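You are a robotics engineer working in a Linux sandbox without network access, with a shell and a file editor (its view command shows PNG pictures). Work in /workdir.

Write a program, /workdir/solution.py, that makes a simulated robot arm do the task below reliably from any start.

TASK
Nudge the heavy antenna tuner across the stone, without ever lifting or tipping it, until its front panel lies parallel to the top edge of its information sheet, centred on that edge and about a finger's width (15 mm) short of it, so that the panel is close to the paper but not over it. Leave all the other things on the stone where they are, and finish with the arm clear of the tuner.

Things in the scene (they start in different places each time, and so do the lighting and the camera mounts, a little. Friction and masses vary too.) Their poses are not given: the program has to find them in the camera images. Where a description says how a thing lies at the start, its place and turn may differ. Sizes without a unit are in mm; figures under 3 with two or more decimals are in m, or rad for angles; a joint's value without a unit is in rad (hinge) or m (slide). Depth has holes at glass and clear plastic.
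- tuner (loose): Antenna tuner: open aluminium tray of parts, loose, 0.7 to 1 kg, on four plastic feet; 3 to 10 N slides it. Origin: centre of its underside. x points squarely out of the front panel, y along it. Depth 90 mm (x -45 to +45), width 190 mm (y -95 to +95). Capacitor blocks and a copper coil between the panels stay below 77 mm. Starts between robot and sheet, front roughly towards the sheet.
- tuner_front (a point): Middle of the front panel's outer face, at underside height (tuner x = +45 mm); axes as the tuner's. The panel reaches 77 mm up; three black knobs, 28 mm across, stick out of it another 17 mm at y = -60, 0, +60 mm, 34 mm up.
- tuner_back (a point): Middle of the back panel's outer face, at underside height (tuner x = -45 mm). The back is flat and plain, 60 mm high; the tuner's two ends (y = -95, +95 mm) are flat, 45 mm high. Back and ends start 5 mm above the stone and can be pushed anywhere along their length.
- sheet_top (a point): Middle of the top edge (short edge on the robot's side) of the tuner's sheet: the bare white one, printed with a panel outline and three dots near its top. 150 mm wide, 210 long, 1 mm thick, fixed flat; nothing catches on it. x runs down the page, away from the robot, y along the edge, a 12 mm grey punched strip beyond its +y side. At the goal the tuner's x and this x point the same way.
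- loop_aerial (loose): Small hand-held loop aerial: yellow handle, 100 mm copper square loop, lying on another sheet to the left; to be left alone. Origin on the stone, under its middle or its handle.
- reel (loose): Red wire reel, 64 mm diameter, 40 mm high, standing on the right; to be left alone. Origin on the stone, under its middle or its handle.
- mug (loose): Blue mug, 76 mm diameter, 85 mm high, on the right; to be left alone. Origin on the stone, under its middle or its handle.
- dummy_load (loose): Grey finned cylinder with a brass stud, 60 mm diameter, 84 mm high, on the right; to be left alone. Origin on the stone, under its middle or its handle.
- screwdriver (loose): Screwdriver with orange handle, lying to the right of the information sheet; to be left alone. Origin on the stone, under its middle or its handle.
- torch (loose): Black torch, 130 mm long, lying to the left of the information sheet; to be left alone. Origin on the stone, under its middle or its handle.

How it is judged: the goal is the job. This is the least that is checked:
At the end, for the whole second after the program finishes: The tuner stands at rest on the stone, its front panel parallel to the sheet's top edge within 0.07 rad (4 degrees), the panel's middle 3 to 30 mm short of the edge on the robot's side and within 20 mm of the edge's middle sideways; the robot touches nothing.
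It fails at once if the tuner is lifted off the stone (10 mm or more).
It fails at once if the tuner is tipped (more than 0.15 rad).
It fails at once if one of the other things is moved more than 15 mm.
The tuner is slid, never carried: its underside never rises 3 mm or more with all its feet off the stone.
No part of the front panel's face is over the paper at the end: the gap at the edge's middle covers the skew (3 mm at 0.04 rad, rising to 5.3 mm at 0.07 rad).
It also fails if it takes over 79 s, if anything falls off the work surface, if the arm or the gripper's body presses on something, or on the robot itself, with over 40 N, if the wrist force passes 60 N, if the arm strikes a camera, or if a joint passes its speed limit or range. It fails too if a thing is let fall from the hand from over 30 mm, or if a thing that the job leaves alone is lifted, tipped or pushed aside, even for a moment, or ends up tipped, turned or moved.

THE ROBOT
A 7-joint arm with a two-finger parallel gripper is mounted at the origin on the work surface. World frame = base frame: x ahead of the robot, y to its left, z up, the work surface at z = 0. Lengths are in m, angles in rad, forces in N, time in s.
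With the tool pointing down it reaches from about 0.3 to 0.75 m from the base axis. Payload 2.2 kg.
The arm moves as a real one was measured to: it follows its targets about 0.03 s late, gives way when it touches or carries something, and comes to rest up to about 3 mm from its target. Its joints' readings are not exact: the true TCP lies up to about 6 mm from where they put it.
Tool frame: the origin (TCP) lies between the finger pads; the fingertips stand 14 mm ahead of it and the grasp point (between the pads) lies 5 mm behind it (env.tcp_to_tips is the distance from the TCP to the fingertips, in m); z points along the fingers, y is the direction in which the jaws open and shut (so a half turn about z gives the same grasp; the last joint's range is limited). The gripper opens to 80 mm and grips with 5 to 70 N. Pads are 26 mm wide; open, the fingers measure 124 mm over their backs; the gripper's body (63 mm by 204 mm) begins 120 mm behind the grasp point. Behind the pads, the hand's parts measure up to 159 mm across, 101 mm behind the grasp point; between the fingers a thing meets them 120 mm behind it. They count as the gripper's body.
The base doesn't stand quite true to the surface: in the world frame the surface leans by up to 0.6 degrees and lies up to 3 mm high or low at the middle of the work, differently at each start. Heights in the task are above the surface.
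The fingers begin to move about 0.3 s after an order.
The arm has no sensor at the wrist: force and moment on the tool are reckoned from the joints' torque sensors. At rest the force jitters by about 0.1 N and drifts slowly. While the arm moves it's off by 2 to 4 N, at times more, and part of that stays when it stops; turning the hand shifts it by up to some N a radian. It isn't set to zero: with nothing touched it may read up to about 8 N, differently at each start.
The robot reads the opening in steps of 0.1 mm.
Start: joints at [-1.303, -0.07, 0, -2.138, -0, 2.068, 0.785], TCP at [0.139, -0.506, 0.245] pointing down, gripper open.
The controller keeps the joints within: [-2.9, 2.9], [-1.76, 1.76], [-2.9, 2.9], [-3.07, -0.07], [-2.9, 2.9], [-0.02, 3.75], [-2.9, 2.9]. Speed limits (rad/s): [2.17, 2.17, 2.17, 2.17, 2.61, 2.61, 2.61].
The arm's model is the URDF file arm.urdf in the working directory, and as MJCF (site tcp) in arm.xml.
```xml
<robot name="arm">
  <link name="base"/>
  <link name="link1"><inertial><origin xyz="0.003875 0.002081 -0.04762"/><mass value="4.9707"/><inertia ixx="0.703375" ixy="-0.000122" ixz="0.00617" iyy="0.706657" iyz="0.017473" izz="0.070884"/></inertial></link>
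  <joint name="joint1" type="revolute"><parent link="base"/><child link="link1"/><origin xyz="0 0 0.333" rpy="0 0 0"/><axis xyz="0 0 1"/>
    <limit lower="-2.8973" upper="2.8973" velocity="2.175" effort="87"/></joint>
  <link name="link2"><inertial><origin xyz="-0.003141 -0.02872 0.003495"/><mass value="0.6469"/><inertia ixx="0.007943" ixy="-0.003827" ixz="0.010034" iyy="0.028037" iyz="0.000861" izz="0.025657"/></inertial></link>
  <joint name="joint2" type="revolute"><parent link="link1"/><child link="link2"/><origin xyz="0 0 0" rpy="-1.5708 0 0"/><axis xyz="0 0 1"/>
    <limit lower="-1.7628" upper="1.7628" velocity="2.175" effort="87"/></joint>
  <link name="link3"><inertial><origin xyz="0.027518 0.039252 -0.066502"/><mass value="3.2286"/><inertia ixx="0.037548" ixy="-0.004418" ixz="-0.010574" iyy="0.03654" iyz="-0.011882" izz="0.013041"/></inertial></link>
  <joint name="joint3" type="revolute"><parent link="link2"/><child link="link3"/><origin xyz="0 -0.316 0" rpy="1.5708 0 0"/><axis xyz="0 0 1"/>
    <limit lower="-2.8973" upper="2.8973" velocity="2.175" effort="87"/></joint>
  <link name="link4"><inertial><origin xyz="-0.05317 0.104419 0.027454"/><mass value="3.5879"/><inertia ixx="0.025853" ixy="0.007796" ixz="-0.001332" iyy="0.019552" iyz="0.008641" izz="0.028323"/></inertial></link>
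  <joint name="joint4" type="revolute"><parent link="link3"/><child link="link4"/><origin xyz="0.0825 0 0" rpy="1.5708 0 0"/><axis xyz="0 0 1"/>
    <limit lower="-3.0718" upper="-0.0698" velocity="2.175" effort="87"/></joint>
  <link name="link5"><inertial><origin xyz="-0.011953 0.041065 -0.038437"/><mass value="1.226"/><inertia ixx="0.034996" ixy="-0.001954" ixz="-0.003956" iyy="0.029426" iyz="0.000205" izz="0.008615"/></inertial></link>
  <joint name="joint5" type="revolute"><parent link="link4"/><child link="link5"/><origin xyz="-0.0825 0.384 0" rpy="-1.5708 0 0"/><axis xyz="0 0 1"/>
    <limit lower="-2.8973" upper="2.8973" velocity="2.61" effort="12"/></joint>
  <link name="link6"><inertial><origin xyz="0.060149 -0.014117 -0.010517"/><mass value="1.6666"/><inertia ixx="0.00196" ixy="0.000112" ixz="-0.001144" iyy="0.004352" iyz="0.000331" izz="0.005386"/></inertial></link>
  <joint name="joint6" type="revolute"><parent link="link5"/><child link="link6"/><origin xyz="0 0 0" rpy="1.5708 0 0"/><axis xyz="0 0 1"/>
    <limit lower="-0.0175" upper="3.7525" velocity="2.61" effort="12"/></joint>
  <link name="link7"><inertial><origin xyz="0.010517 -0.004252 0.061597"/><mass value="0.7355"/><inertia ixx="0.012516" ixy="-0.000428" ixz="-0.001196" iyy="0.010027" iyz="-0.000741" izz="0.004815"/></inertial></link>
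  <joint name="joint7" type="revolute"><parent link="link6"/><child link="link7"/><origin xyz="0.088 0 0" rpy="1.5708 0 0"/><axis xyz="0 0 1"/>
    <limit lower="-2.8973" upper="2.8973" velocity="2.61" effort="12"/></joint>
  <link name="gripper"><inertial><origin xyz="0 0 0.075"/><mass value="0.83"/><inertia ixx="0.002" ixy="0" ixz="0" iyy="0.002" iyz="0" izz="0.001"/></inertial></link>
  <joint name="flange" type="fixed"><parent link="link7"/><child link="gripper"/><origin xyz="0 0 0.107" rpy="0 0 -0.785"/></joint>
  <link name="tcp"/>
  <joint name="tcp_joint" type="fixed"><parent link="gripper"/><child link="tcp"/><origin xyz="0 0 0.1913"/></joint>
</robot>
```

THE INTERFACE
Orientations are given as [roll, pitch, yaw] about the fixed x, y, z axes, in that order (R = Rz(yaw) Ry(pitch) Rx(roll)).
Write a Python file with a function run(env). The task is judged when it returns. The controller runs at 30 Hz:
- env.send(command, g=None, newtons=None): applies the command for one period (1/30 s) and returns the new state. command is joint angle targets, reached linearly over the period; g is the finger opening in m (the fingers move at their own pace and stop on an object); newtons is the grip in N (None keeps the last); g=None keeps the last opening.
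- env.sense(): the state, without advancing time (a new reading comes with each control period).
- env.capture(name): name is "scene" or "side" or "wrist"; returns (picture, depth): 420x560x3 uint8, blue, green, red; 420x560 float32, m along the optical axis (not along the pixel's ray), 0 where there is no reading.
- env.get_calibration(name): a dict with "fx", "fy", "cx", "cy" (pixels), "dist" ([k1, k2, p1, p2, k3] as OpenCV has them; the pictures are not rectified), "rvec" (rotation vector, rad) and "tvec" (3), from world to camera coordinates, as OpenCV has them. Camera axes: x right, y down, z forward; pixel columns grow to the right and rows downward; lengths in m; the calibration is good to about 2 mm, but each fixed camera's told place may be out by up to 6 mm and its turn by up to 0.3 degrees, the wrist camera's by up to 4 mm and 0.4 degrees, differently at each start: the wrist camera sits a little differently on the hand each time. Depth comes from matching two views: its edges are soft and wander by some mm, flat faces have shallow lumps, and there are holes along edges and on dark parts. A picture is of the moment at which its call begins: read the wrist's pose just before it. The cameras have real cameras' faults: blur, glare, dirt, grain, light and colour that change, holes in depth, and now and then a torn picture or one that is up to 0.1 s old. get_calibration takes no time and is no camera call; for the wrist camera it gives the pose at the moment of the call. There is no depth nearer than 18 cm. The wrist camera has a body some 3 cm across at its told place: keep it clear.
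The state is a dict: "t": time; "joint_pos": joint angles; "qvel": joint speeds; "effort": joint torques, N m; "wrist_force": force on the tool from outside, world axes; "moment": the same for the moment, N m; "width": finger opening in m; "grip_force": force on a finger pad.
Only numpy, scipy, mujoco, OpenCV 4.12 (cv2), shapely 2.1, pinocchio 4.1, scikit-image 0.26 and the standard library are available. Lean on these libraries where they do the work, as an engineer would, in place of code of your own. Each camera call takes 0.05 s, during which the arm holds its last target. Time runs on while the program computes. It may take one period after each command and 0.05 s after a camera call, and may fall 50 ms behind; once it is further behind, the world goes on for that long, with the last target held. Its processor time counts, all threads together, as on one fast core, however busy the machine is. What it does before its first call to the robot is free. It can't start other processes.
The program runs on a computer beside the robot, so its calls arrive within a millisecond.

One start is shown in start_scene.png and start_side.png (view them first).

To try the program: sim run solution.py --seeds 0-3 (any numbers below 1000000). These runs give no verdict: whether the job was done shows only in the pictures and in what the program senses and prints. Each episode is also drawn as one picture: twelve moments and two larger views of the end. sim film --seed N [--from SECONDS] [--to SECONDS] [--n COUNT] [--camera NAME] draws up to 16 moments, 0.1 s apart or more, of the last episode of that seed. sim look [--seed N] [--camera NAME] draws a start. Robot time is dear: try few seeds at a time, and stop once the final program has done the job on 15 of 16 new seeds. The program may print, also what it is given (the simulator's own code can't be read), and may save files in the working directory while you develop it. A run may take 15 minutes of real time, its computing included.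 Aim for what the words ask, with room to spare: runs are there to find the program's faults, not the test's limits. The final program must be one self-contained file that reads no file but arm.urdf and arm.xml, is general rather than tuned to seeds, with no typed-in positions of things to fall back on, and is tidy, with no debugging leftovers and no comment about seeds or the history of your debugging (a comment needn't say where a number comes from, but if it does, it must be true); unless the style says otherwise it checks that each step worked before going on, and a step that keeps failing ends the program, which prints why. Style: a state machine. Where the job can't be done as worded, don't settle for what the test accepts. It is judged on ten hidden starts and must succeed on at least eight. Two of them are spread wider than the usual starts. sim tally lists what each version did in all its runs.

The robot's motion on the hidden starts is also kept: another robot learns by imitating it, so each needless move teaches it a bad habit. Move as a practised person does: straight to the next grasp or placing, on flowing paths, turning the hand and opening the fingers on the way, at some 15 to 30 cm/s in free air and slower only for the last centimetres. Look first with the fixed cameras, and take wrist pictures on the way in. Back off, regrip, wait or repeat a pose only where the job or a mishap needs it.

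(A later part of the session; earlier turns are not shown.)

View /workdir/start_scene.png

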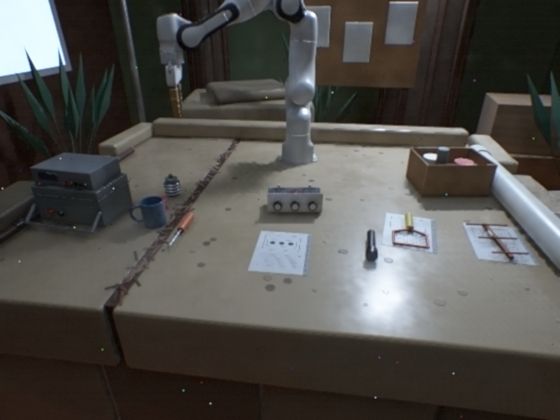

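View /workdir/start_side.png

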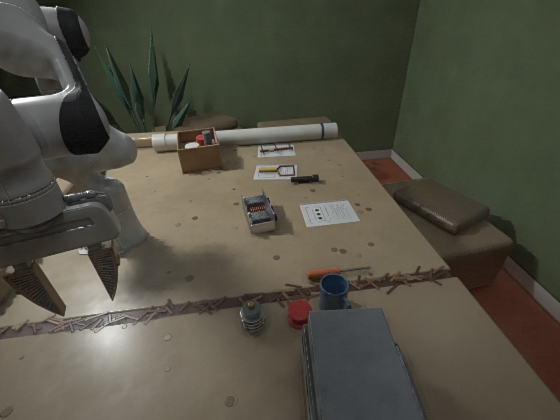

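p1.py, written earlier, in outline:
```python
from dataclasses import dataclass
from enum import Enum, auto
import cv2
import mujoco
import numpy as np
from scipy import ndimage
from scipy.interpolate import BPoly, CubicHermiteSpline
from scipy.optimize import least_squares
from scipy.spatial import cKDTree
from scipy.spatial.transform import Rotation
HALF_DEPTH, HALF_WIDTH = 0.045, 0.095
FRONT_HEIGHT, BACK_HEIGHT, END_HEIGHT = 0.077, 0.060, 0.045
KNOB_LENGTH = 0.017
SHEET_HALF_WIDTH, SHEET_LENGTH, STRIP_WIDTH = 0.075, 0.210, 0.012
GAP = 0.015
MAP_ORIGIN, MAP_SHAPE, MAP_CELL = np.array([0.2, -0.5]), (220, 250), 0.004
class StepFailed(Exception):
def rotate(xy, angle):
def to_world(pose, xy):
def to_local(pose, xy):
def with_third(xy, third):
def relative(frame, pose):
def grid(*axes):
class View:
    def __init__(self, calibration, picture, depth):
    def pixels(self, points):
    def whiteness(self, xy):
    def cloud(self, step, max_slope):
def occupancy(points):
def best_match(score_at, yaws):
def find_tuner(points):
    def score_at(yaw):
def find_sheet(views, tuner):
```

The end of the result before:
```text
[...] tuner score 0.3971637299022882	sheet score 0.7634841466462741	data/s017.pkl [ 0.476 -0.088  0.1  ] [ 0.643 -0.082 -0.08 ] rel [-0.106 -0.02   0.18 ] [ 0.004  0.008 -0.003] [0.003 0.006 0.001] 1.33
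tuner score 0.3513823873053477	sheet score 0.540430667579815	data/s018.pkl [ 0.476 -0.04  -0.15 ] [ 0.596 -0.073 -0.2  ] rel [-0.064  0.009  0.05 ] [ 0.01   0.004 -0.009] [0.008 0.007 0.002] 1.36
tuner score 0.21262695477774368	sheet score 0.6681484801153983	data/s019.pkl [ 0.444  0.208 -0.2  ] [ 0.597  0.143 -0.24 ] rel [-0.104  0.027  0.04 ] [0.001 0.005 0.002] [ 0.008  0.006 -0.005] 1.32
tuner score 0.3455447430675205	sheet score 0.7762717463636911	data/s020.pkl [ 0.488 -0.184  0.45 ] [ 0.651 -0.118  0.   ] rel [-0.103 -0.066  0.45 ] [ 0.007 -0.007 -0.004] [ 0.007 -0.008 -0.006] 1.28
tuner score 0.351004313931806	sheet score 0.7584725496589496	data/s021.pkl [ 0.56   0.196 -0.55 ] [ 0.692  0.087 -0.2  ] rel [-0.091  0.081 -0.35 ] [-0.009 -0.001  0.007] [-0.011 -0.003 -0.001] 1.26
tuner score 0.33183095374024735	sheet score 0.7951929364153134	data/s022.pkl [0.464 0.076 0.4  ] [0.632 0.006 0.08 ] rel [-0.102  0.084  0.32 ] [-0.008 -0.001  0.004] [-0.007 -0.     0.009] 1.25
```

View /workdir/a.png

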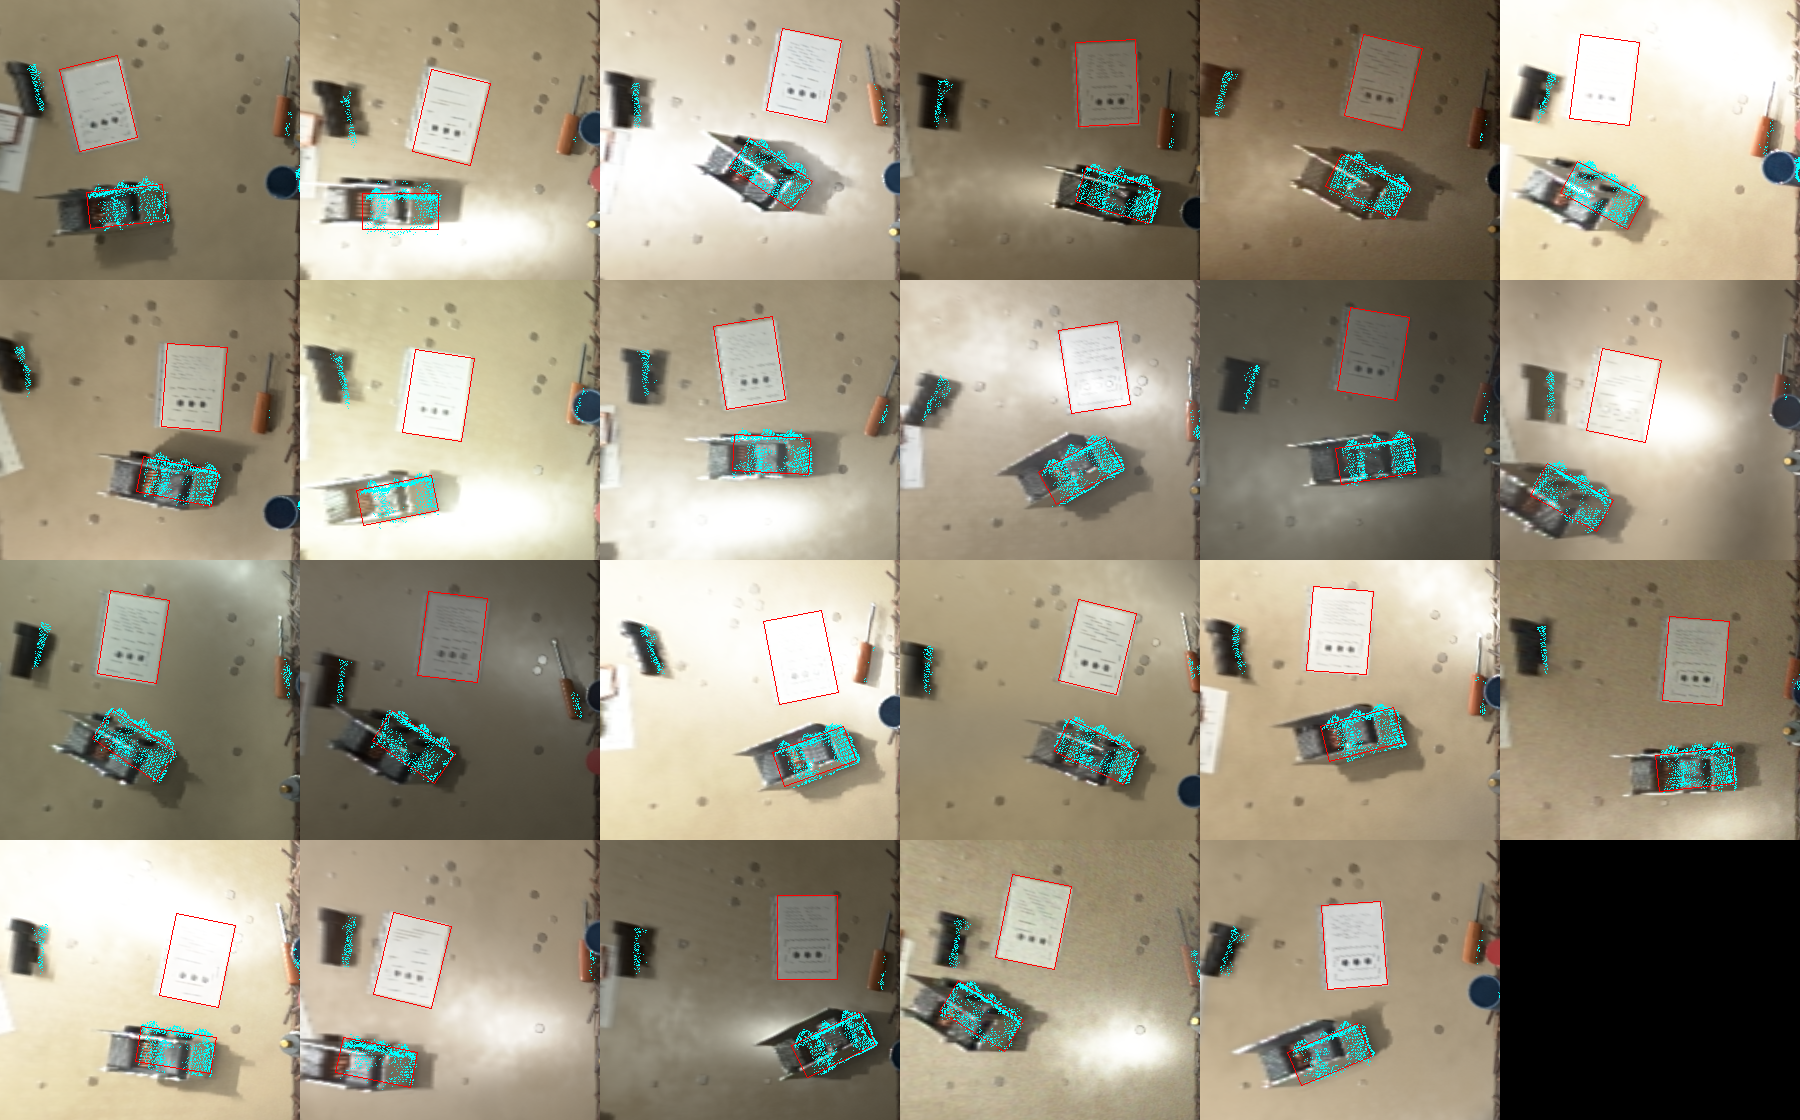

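```bash
cd /workdir; cat > p3.py <<'E'


class Arm:
    def __init__(self, env):
        self.env = env
        self.model = mujoco.MjModel.from_xml_path("arm.xml")
        self.data = mujoco.MjData(self.model)
        self.q = np.array(env.sense()["joint_pos"])
        self.hand = self.hand_at(self.q)
    def forward(self, q):
        self.data.qpos[:] = q
        mujoco.mj_kinematics(self.model, self.data)
        mujoco.mj_comPos(self.model, self.data)
        return self.data.site_xpos[0].copy(), self.data.site_xmat[0].reshape(3, 3).copy()
    def hand_at(self,q):
        p,R=self.forward(q)
        return np.r_[p+R[:,2]*.014,np.arctan2(R[0,1],-R[1,1]),np.arcsin(R[2,0])]
    def send(self,h):
        R=Rotation.from_euler('xyz',[np.pi,-h[4],h[3]]).as_matrix(); p=h[:3]-R[:,2]*.014; q=self.q.copy()
        for i in range(3):
            a,B=self.forward(q); e=np.r_[p-a,Rotation.from_matrix(R@B.T).as_rotvec()]
            J=np.zeros((6,7)); mujoco.mj_jacSite(self.model,self.data,J[:3],J[3:],0); J[:,2]=0
            q+=J.T@np.linalg.solve(J@J.T+1e-5*np.eye(6),e)
        self.q=q; self.hand=h; return self.env.send(q,g=.08)
    def go(self,h,T,log=None):
        h0=self.hand.copy(); n=int(T*30)
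        for i in range(n):
            u=(i+1)/n; s=self.send(h0+(h-h0)*(3*u*u-2*u**3))
            if log and i%5==0: print('  ',((self.hand_at(s['joint_pos'])-self.hand)*1000).round(1),s['wrist_force'].round(1),s['moment'].round(2),s['width'])
def run(env):
    import pickle
    out={}
    def cap(k,n):
        s=env.sense(); c=env.get_calibration(n); im,de=env.capture(n); out[k]=(im,de,c,s); return View(c,im,de)
    arm=Arm(env); vs=[cap(n,n) for n in ('scene','side')]
    P=np.vstack([v.cloud(1,6) for v in vs]); T=find_tuner(P); S=find_sheet(vs,T); out['T']=T; out['S']=S
    r=relative(T,with_third(to_world(S,[-.06,0]),S[2])); al=np.arctan2(r[1],r[0]); print('alpha',np.degrees(al),r)
    off=np.clip(-.045*np.tan(al),-.04,.04)
    H=lambda x,y,z:np.r_[to_world(T,[x,y]),z,T[2],.25]
    def look(k,h,t):
        arm.go(h,t); arm.go(h,.2); cap(k,'wrist'); out[k+'h']=arm.hand_at(env.sense()['joint_pos'])
    look('w0',H(0.01,0,.24),2.5)
    look('w1',H(-.08,off,.12),1)
    look('w2',H(-.08,off,.018),1)
    look('w3',H(-.05,off,.018),1)
    arm.go(H(-.058+r[0],off+r[1],.018),2.5,True)
    look('w4',arm.hand,.1)
    arm.go(H(-.08+r[0],off+r[1],.12),1)
    look('w5',H(-.0+r[0],r[1],.2),1)
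    f='data/e%d.pkl'%(int(abs(out['scene'][2]['tvec'][0])*1e7)); print(f)
    pickle.dump(out,open(f,'wb'))
E
cat p1.py p3.py > exp.py; sim run exp.py --seeds 9-9;sim run exp.py --seeds 1-1; sim run exp.py --seeds 5-5
cat > v3.py <<'E'
import pickle,glob,cv2,numpy as np
rows=[]
for f in sorted(glob.glob('data/e*.pkl')):
    o=pickle.load(open(f,'rb')); print(f)
    rows.append(np.hstack([o[k][0] for k in ('w0','w3','w4','w5')]))
cv2.imwrite('a.png',np.vstack(rows))
E
python3 v3.py
```

View /workdir/a.png

```text
seed 9: ran (13.47 s, 0.47 s of it while the program computed)
  peaks (forces smoothed over 0.04 s; joint_speed as a share of its limit): {'wrist_N': 2.27, 'joint_speed': 0.37}
  printed:
    tuner score 0.43037989528310994
    sheet score 0.6199378159738356
    alpha -61.27157784366795 [ 0.05368178 -0.09793641 -0.34      ]
       [-1.4 -1.2 -0.3 -1.7 -0.3] [-6.6  2.4 -0.8] [-0.6   0.72 -0.28] 0.080064
       [-2.5 -0.1 -0.3 -1.4 -0.2] [-7.1  3.3 -1.9] [-0.56  0.74 -0.31] 0.080064
       [-2.9  0.9 -0.4 -1.1 -0.3] [-6.8  3.7 -1.3] [-0.44  0.82 -0.27] 0.080064
       [-3.1  0.6 -0.5 -1.1 -0.4] [-6.2  3.3 -0.4] [-0.45  0.97 -0.26] 0.080064
       [-3.3  0.9 -0.4 -0.9 -0.2] [-5.8  4.3 -0.2] [-0.45  0.99 -0.32] 0.080064
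       [-3.4  1.  -0.4 -0.9 -0.2] [-5.8  3.7 -1.5] [-0.47  0.87 -0.28] 0.080064
       [-3.5  1.  -0.4 -0.8 -0.1] [-6.9  2.  -1.9] [-0.46  0.79 -0.07] 0.080064
       [-3.5  1.  -0.4 -0.7 -0. ] [-7.4  3.5 -1. ] [-0.46  0.86 -0.2 ] 0.080064
       [-3.5  1.  -0.4 -0.4 -0. ] [-7.6  4.  -1.7] [-0.49  0.81 -0.26] 0.080064
       [-3.4  1.  -0.5 -0.3  0. ] [-7.1  5.7 -0.4] [-0.49  0.92 -0.39] 0.080064
       [-3.3  0.9 -0.5 -0.2 -0. ] [-5.4  4.2 -0.3] [-0.47  0.96 -0.26] 0.080064
       [-3.1  0.8 -0.6 -0.1 -0.1] [-6.   2.9 -2.2] [-0.49  0.75 -0.12] 0.080064
       [-2.8  0.6 -0.6  0.1 -0.1] [-6.9  3.7 -0.1] [-0.47  0.96 -0.17] 0.080064
       [-2.4  0.5 -0.6  0.3 -0.1] [-6.8  3.2  0.1] [-0.46  0.97 -0.13] 0.080064
       [-2.1  0.2 -0.6  0.3 -0.2] [-6.3  4.  -1.2] [-0.49  0.82 -0.25] 0.080064
    data/e670021.pkl
seed 9 drawn, picture: /workdir/pics/film_24_9.png
1 run
seed 1: ran (13.41 s, 0.41 s of it while the program computed)
  peaks (forces smoothed over 0.04 s; joint_speed as a share of its limit): {'wrist_N': 2.58, 'joint_speed': 0.51}
  printed:
    tuner score 0.2930225189206613
    sheet score 0.734184778505756
    alpha 11.940862092104318 [0.09976003 0.02109705 0.14      ]
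       [-1.7 -1.  -0.5 -1.6 -1.8] [-0.6  6.1  1.3] [-0.15  0.98  0.59] 0.080064
       [-3.  -1.4 -0.5 -1.6 -1.8] [-1.5  5.3  1.5] [-0.24  1.05  0.51] 0.080064
       [-3.2 -1.6 -0.4 -1.9 -1.7] [-1.4  4.2  2. ] [-0.3   0.94  0.38] 0.080064
       [-3.4 -1.7 -0.5 -1.9 -1.7] [-2.9  5.4  0.7] [-0.29  1.05  0.47] 0.080064
       [-3.6 -1.8 -0.5 -2.  -1.6] [-0.5  5.2  1. ] [-0.31  1.    0.47] 0.080064
       [-3.8 -1.9 -0.6 -2.  -1.7] [-0.3  4.6  0.2] [-0.29  1.05  0.43] 0.080064
       [-3.9 -1.9 -0.6 -1.9 -1.7] [-1.   3.7  1.5] [-0.3   0.92  0.36] 0.080064
       [-3.9 -1.9 -0.7 -1.9 -1.7] [-0.9  5.9  0.5] [-0.3   1.    0.53] 0.080064
       [-3.8 -1.9 -0.7 -1.9 -1.7] [-1.9  3.9  1.2] [-0.3   0.95  0.34] 0.080064
       [-3.8 -1.9 -0.8 -1.9 -1.8] [-1.9  4.9  0.1] [-0.28  1.04  0.42] 0.080064
       [-3.6 -1.9 -0.8 -2.  -1.9] [-1.7  4.6  0.4] [-0.27  0.99  0.42] 0.080064
       [-3.4 -1.8 -0.8 -1.9 -1.9] [-2.2  5.2  1.2] [-0.28  0.93  0.45] 0.080064
       [-3.2 -1.8 -0.9 -2.  -2.1] [-1.1  4.9 -1.3] [-0.25  1.13  0.44] 0.080064
       [-2.8 -1.7 -0.9 -2.  -2.2] [-1.   4.2  1.2] [-0.28  0.91  0.39] 0.080064
       [-2.4 -1.6 -1.  -2.  -2.3] [-1.6  5.   0.4] [-0.27  1.    0.46] 0.080064
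    data/e481079.pkl
seed 1 drawn, picture: /workdir/pics/film_25_1.png
1 run
seed 5: ran (13.44 s, 0.44 s of it while the program computed)
  peaks (forces smoothed over 0.04 s; joint_speed as a share of its limit): {'wrist_N': 2.86, 'joint_speed': 0.6}
  printed:
    tuner score 0.3570945971115086
    sheet score 0.5823806809481754
    alpha 35.02335803871404 [0.10173964 0.07130069 0.38      ]
       [-1.7 -0.1 -0.3 -1.2 -0.3] [-4.2 -3.3 -0.6] [-1.16  1.81  0.18] 0.080064
       [-3.3 -0.2 -0.3 -1.2 -0.6] [-5.3 -4.1 -1. ] [-1.42  2.12  0.21] 0.080064
       [-3.6  0.1 -0.6 -1.1 -0.9] [-5.6 -4.1 -2.3] [-1.54  2.33  0.28] 0.080064
       [-3.8 -0.2 -0.6 -1.3 -0.8] [-5.3 -2.9 -2.2] [-1.14  2.28  0.32] 0.080064
       [-4.2 -0.2 -0.5 -1.3 -0.7] [-6.6 -3.4 -1.7] [-1.24  2.6   0.46] 0.080064
       [-4.3 -0.3 -0.5 -1.5 -0.5] [-6.8 -4.  -1. ] [-1.24  2.73  0.53] 0.080064
       [-4.4 -0.3 -0.5 -1.5 -0.4] [-5.7 -2.3 -0.4] [-0.66  2.36  0.42] 0.080064
       [-4.4 -0.3 -0.5 -1.6 -0.4] [-6.  -3.1 -1.9] [-1.12  2.45  0.4 ] 0.080064
       [-4.3 -0.3 -0.5 -1.7 -0.3] [-3.5 -2.5 -2.1] [-0.98  1.69  0.04] 0.080064
       [-4.2 -0.4 -0.6 -1.7 -0.3] [-4.7 -1.9 -1.7] [-0.73  2.13  0.29] 0.080064
       [-4.  -0.4 -0.6 -1.9 -0.2] [-5.8 -3.  -1.5] [-1.03  2.44  0.41] 0.080064
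       [-3.8 -0.3 -0.7 -2.  -0.3] [-5.9 -4.8 -2.4] [-1.76  2.45  0.3 ] 0.080064
       [-3.4 -0.3 -0.7 -2.1 -0.3] [-4.8 -2.1 -1.4] [-0.73  2.07  0.28] 0.080064
       [-3.  -0.2 -0.7 -2.1 -0.4] [-4.3 -2.6  0.6] [-0.63  1.83  0.16] 0.080064
       [-2.5 -0.1 -0.8 -2.1 -0.5] [-4.9 -3.4 -0.2] [-0.95  2.07  0.22] 0.080064
    data/e879692.pkl
seed 5 drawn, picture: /workdir/pics/film_26_5.png
1 run
data/e481079.pkl
data/e670021.pkl
data/e879692.pkl
```

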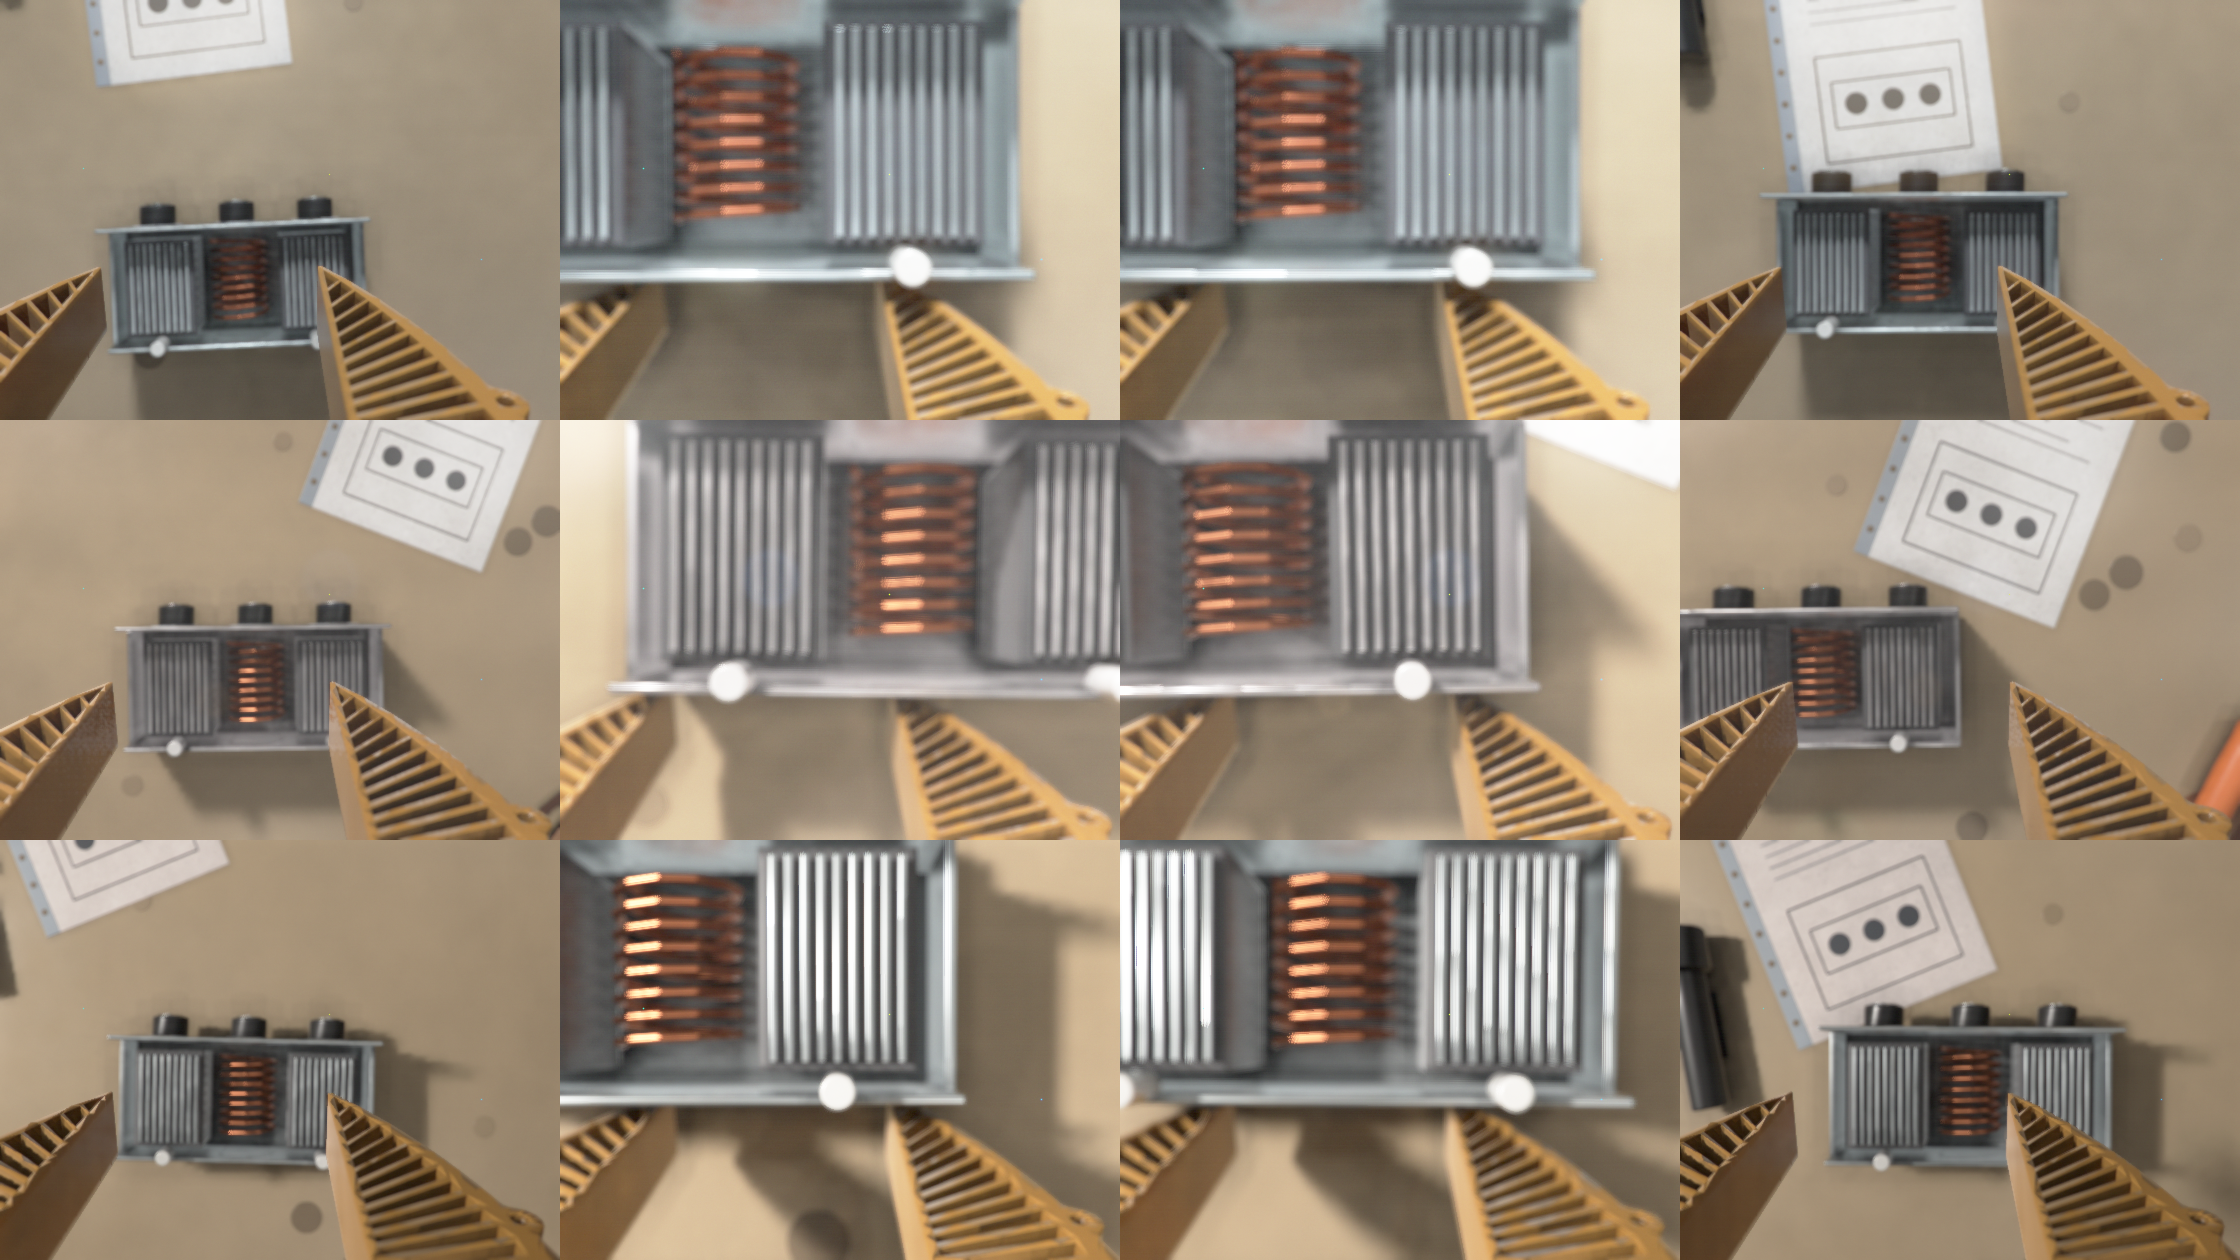

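```bash
cd /workdir; cat > t2.py <<'E'
from p1 import *
import pickle,glob
rows=[]
for f in sorted(glob.glob('data/e*.pkl')):
    o=pickle.load(open(f,'rb')); r=[]
    for k in ('w0','w1','w5'):
        v=View(o[k][2],*o[k][:2]); P=v.cloud(1,1e3); print(f,k,v.plane,v.plane@np.r_[v.centre[:2],1],v.centre)
        T=o['T'].copy()
        if k=='w5': T[:2]=o['w5h'][:2]
        P=P[P[:,2]<.1]; P=P[np.argsort(P[:,2])]; L=to_local(T,P[:,:2]); H=np.zeros((300,480,3),'u1')
        i=(150-L[:,0]/.0006).astype(int); j=(240-L[:,1]/.0006).astype(int); m=(i>=0)&(i<300)&(j>=0)&(j<480)
        H[i[m],j[m]]=cv2.applyColorMap(np.clip((P[m,2]+.01)/.1*255,0,255).astype('u1'),cv2.COLORMAP_TURBO)[:,0]; r.append(H)
    im=o['wrist'][0].astype('f4'); s=np.log((im[...,2]+10)/(im[...,0]+10))
    r.append(cv2.cvtColor(np.clip(s*200,0,255).astype('u1'),cv2.COLOR_GRAY2BGR)[120:,:480])
    rows.append(np.hstack(r))
cv2.imwrite('a.png',np.vstack(rows))
E
python3 t2.py
```

View /workdir/a.png

```text
data/e481079.pkl w0 [-0.01865936  0.00373117  0.0064905 ] -0.0031588084147741264 [0.53013028 0.06501503 0.43929171]
data/e481079.pkl w1 [-0.01967776  0.00370858  0.00663708] -0.0018747848185018444 [0.44148536 0.04734468 0.31965561]
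data/e481079.pkl w5 [-0.01707872  0.0021417   0.00609661] -0.004240110852712113 [0.61710737 0.09463675 0.39972048]
Traceback (most recent call last):
  File "/workdir/t2.py", line 13, in <module>
    im=o['wrist'][0].astype('f4'); s=np.log((im[...,2]+10)/(im[...,0]+10))
       ~^^^^^^^^^
KeyError: 'wrist'
```

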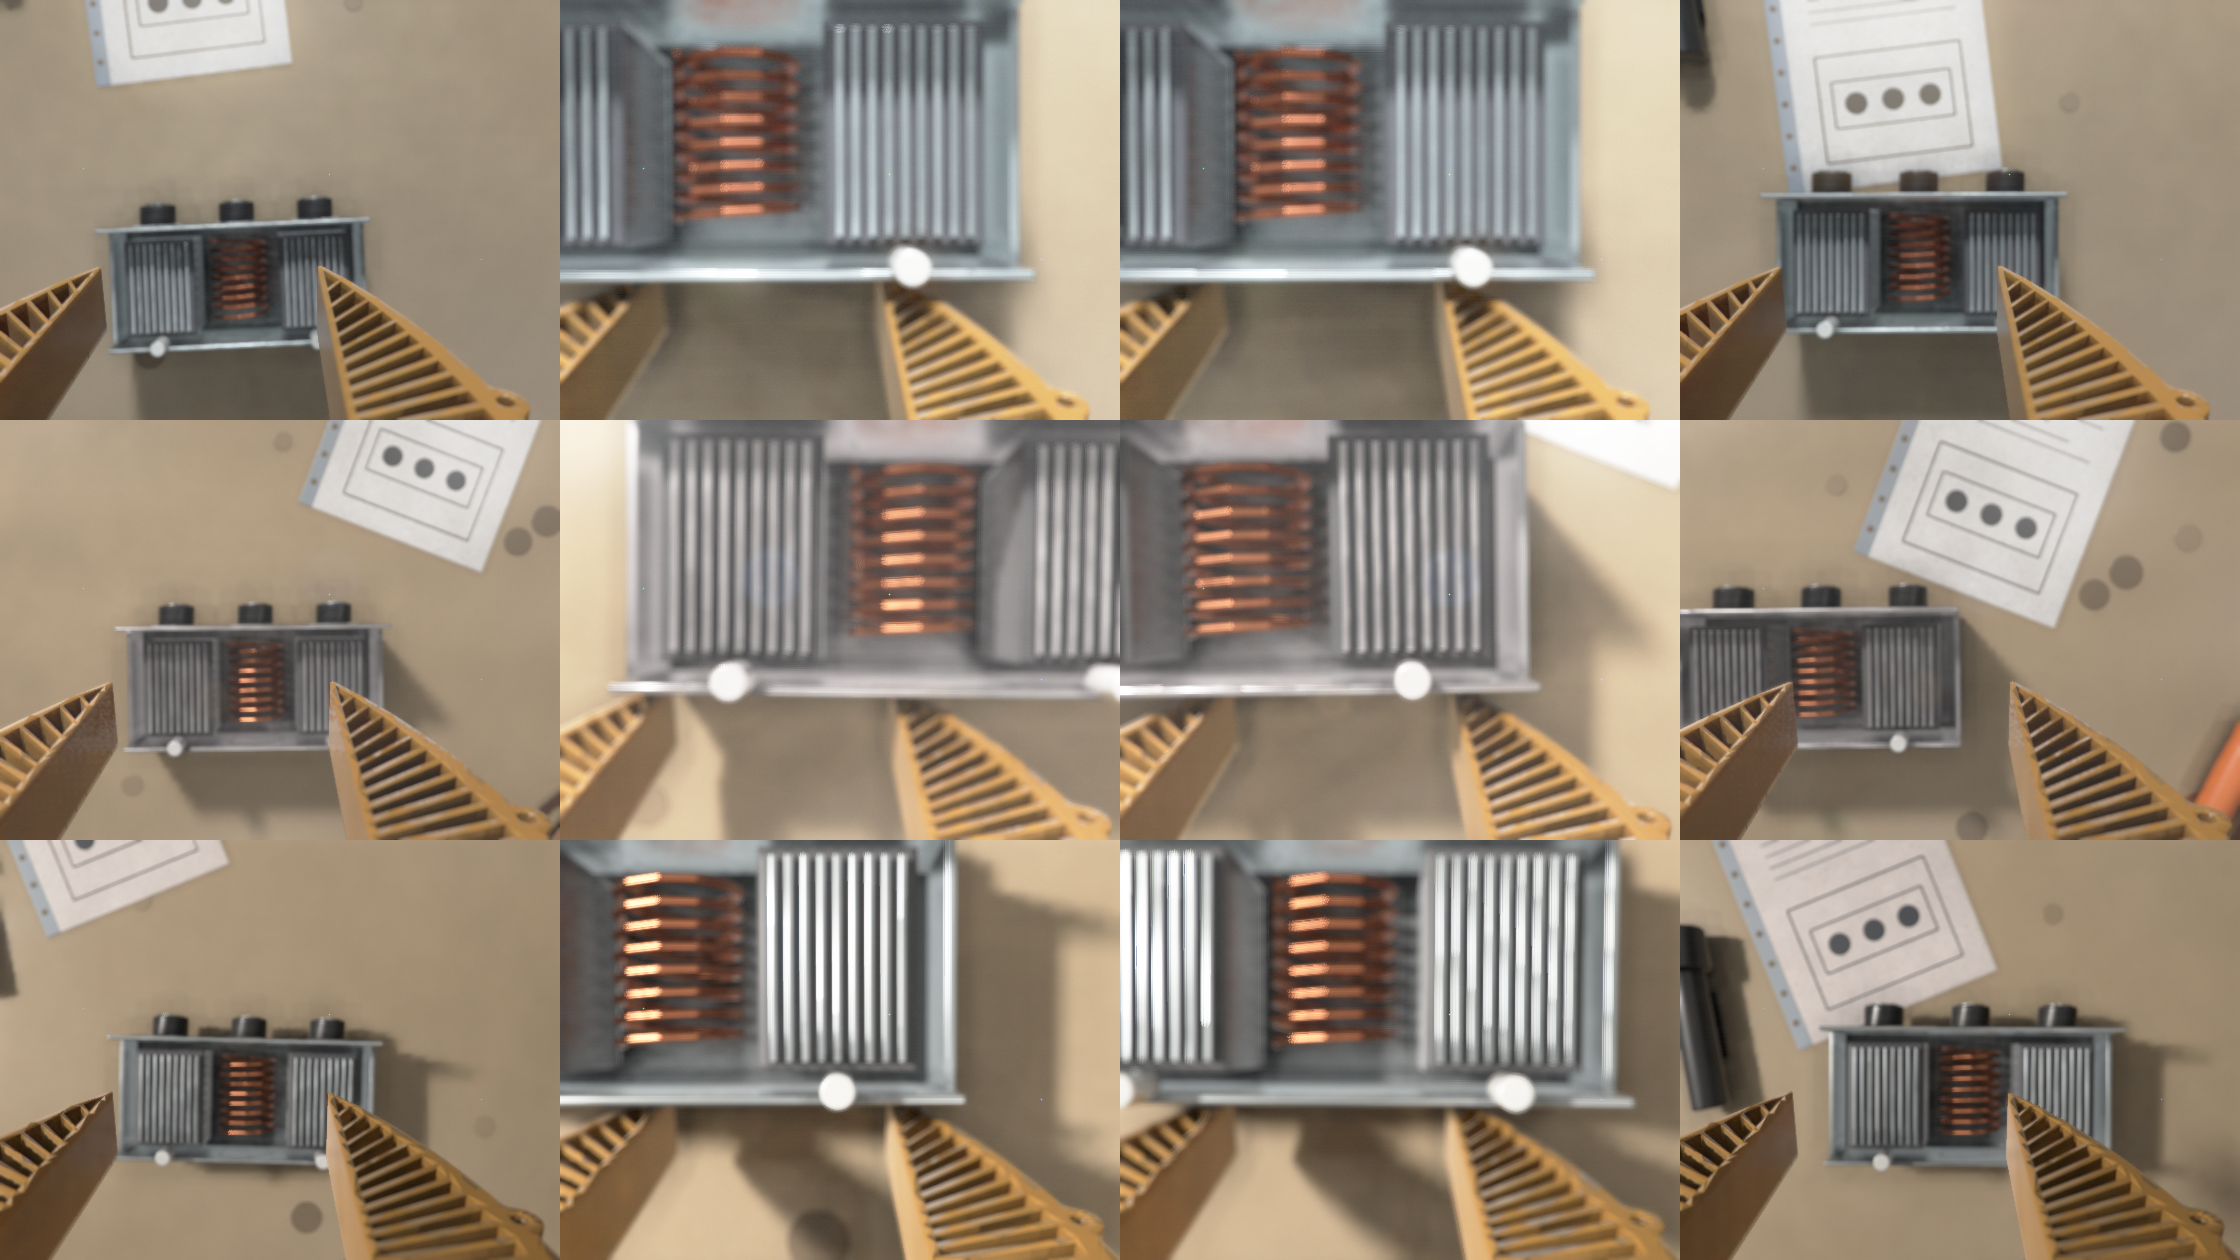

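```bash
cd /workdir; sed -i "s/im=o\['wrist'\]/im=pickle.load(open(sorted(glob.glob('data\/p*'))[len(rows)],'rb'))['wrist']/" t2.py; python3 t2.py
```

View /workdir/a.png

```text
data/e481079.pkl w0 [-0.01865936  0.00373117  0.0064905 ] -0.0031588084147741264 [0.53013028 0.06501503 0.43929171]
data/e481079.pkl w1 [-0.01967776  0.00370858  0.00663708] -0.0018747848185018444 [0.44148536 0.04734468 0.31965561]
data/e481079.pkl w5 [-0.01707872  0.0021417   0.00609661] -0.004240110852712113 [0.61710737 0.09463675 0.39972048]
data/e670021.pkl w0 [-0.00965077  0.00274305  0.00417617] -0.0015010440590973893 [ 0.57362275 -0.05151547  0.43925972]
data/e670021.pkl w1 [-0.01089531  0.00370917  0.00474525] -0.0006583611141464706 [ 0.47580278 -0.05920155  0.31946339]
data/e670021.pkl w5 [-0.00949338  0.00203564  0.00402492] -0.0024649434528755338 [ 0.65869176 -0.11625623  0.39971214]
data/e879692.pkl w0 [-0.00682278  0.00848462 -0.00190544] -0.004723686665913565 [0.54013729 0.10218412 0.43899782]
data/e879692.pkl w1 [-0.00761635  0.00727223 -0.00140874] -0.003942009196404292 [0.44519383 0.11791224 0.31996325]
data/e879692.pkl w5 [-0.00427337  0.00697633 -0.00287331] -0.004827419923902553 [0.65418351 0.12061598 0.39975993]
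```

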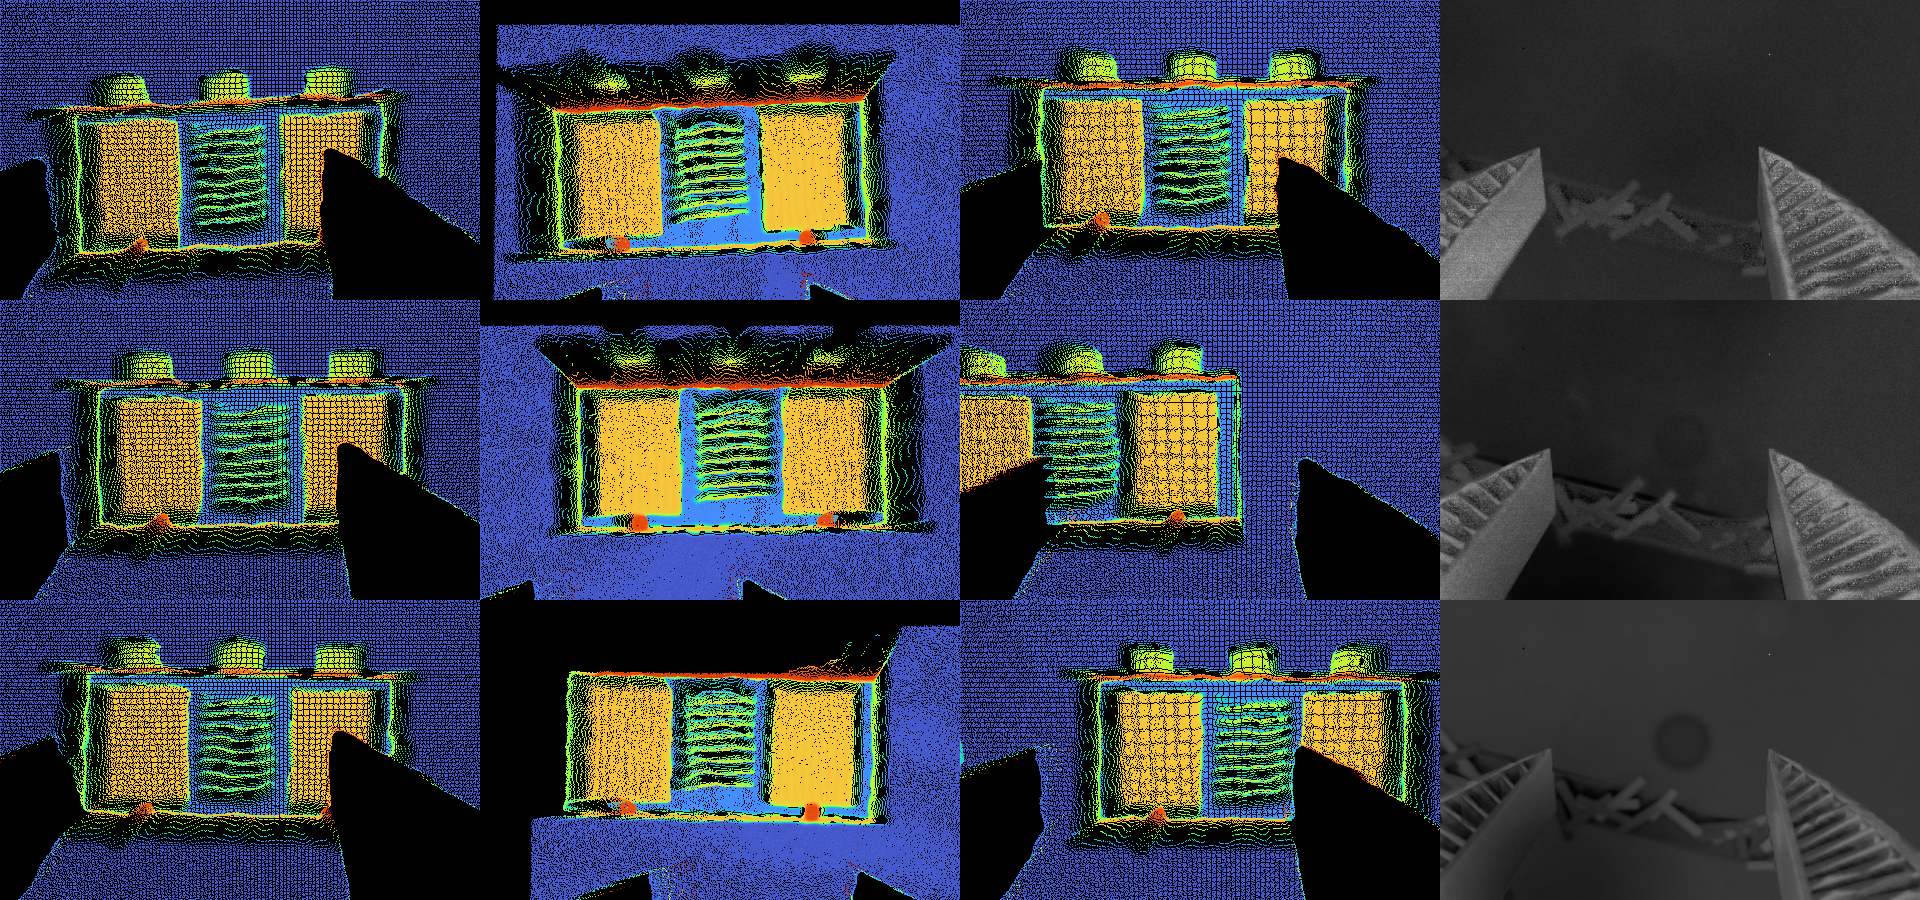

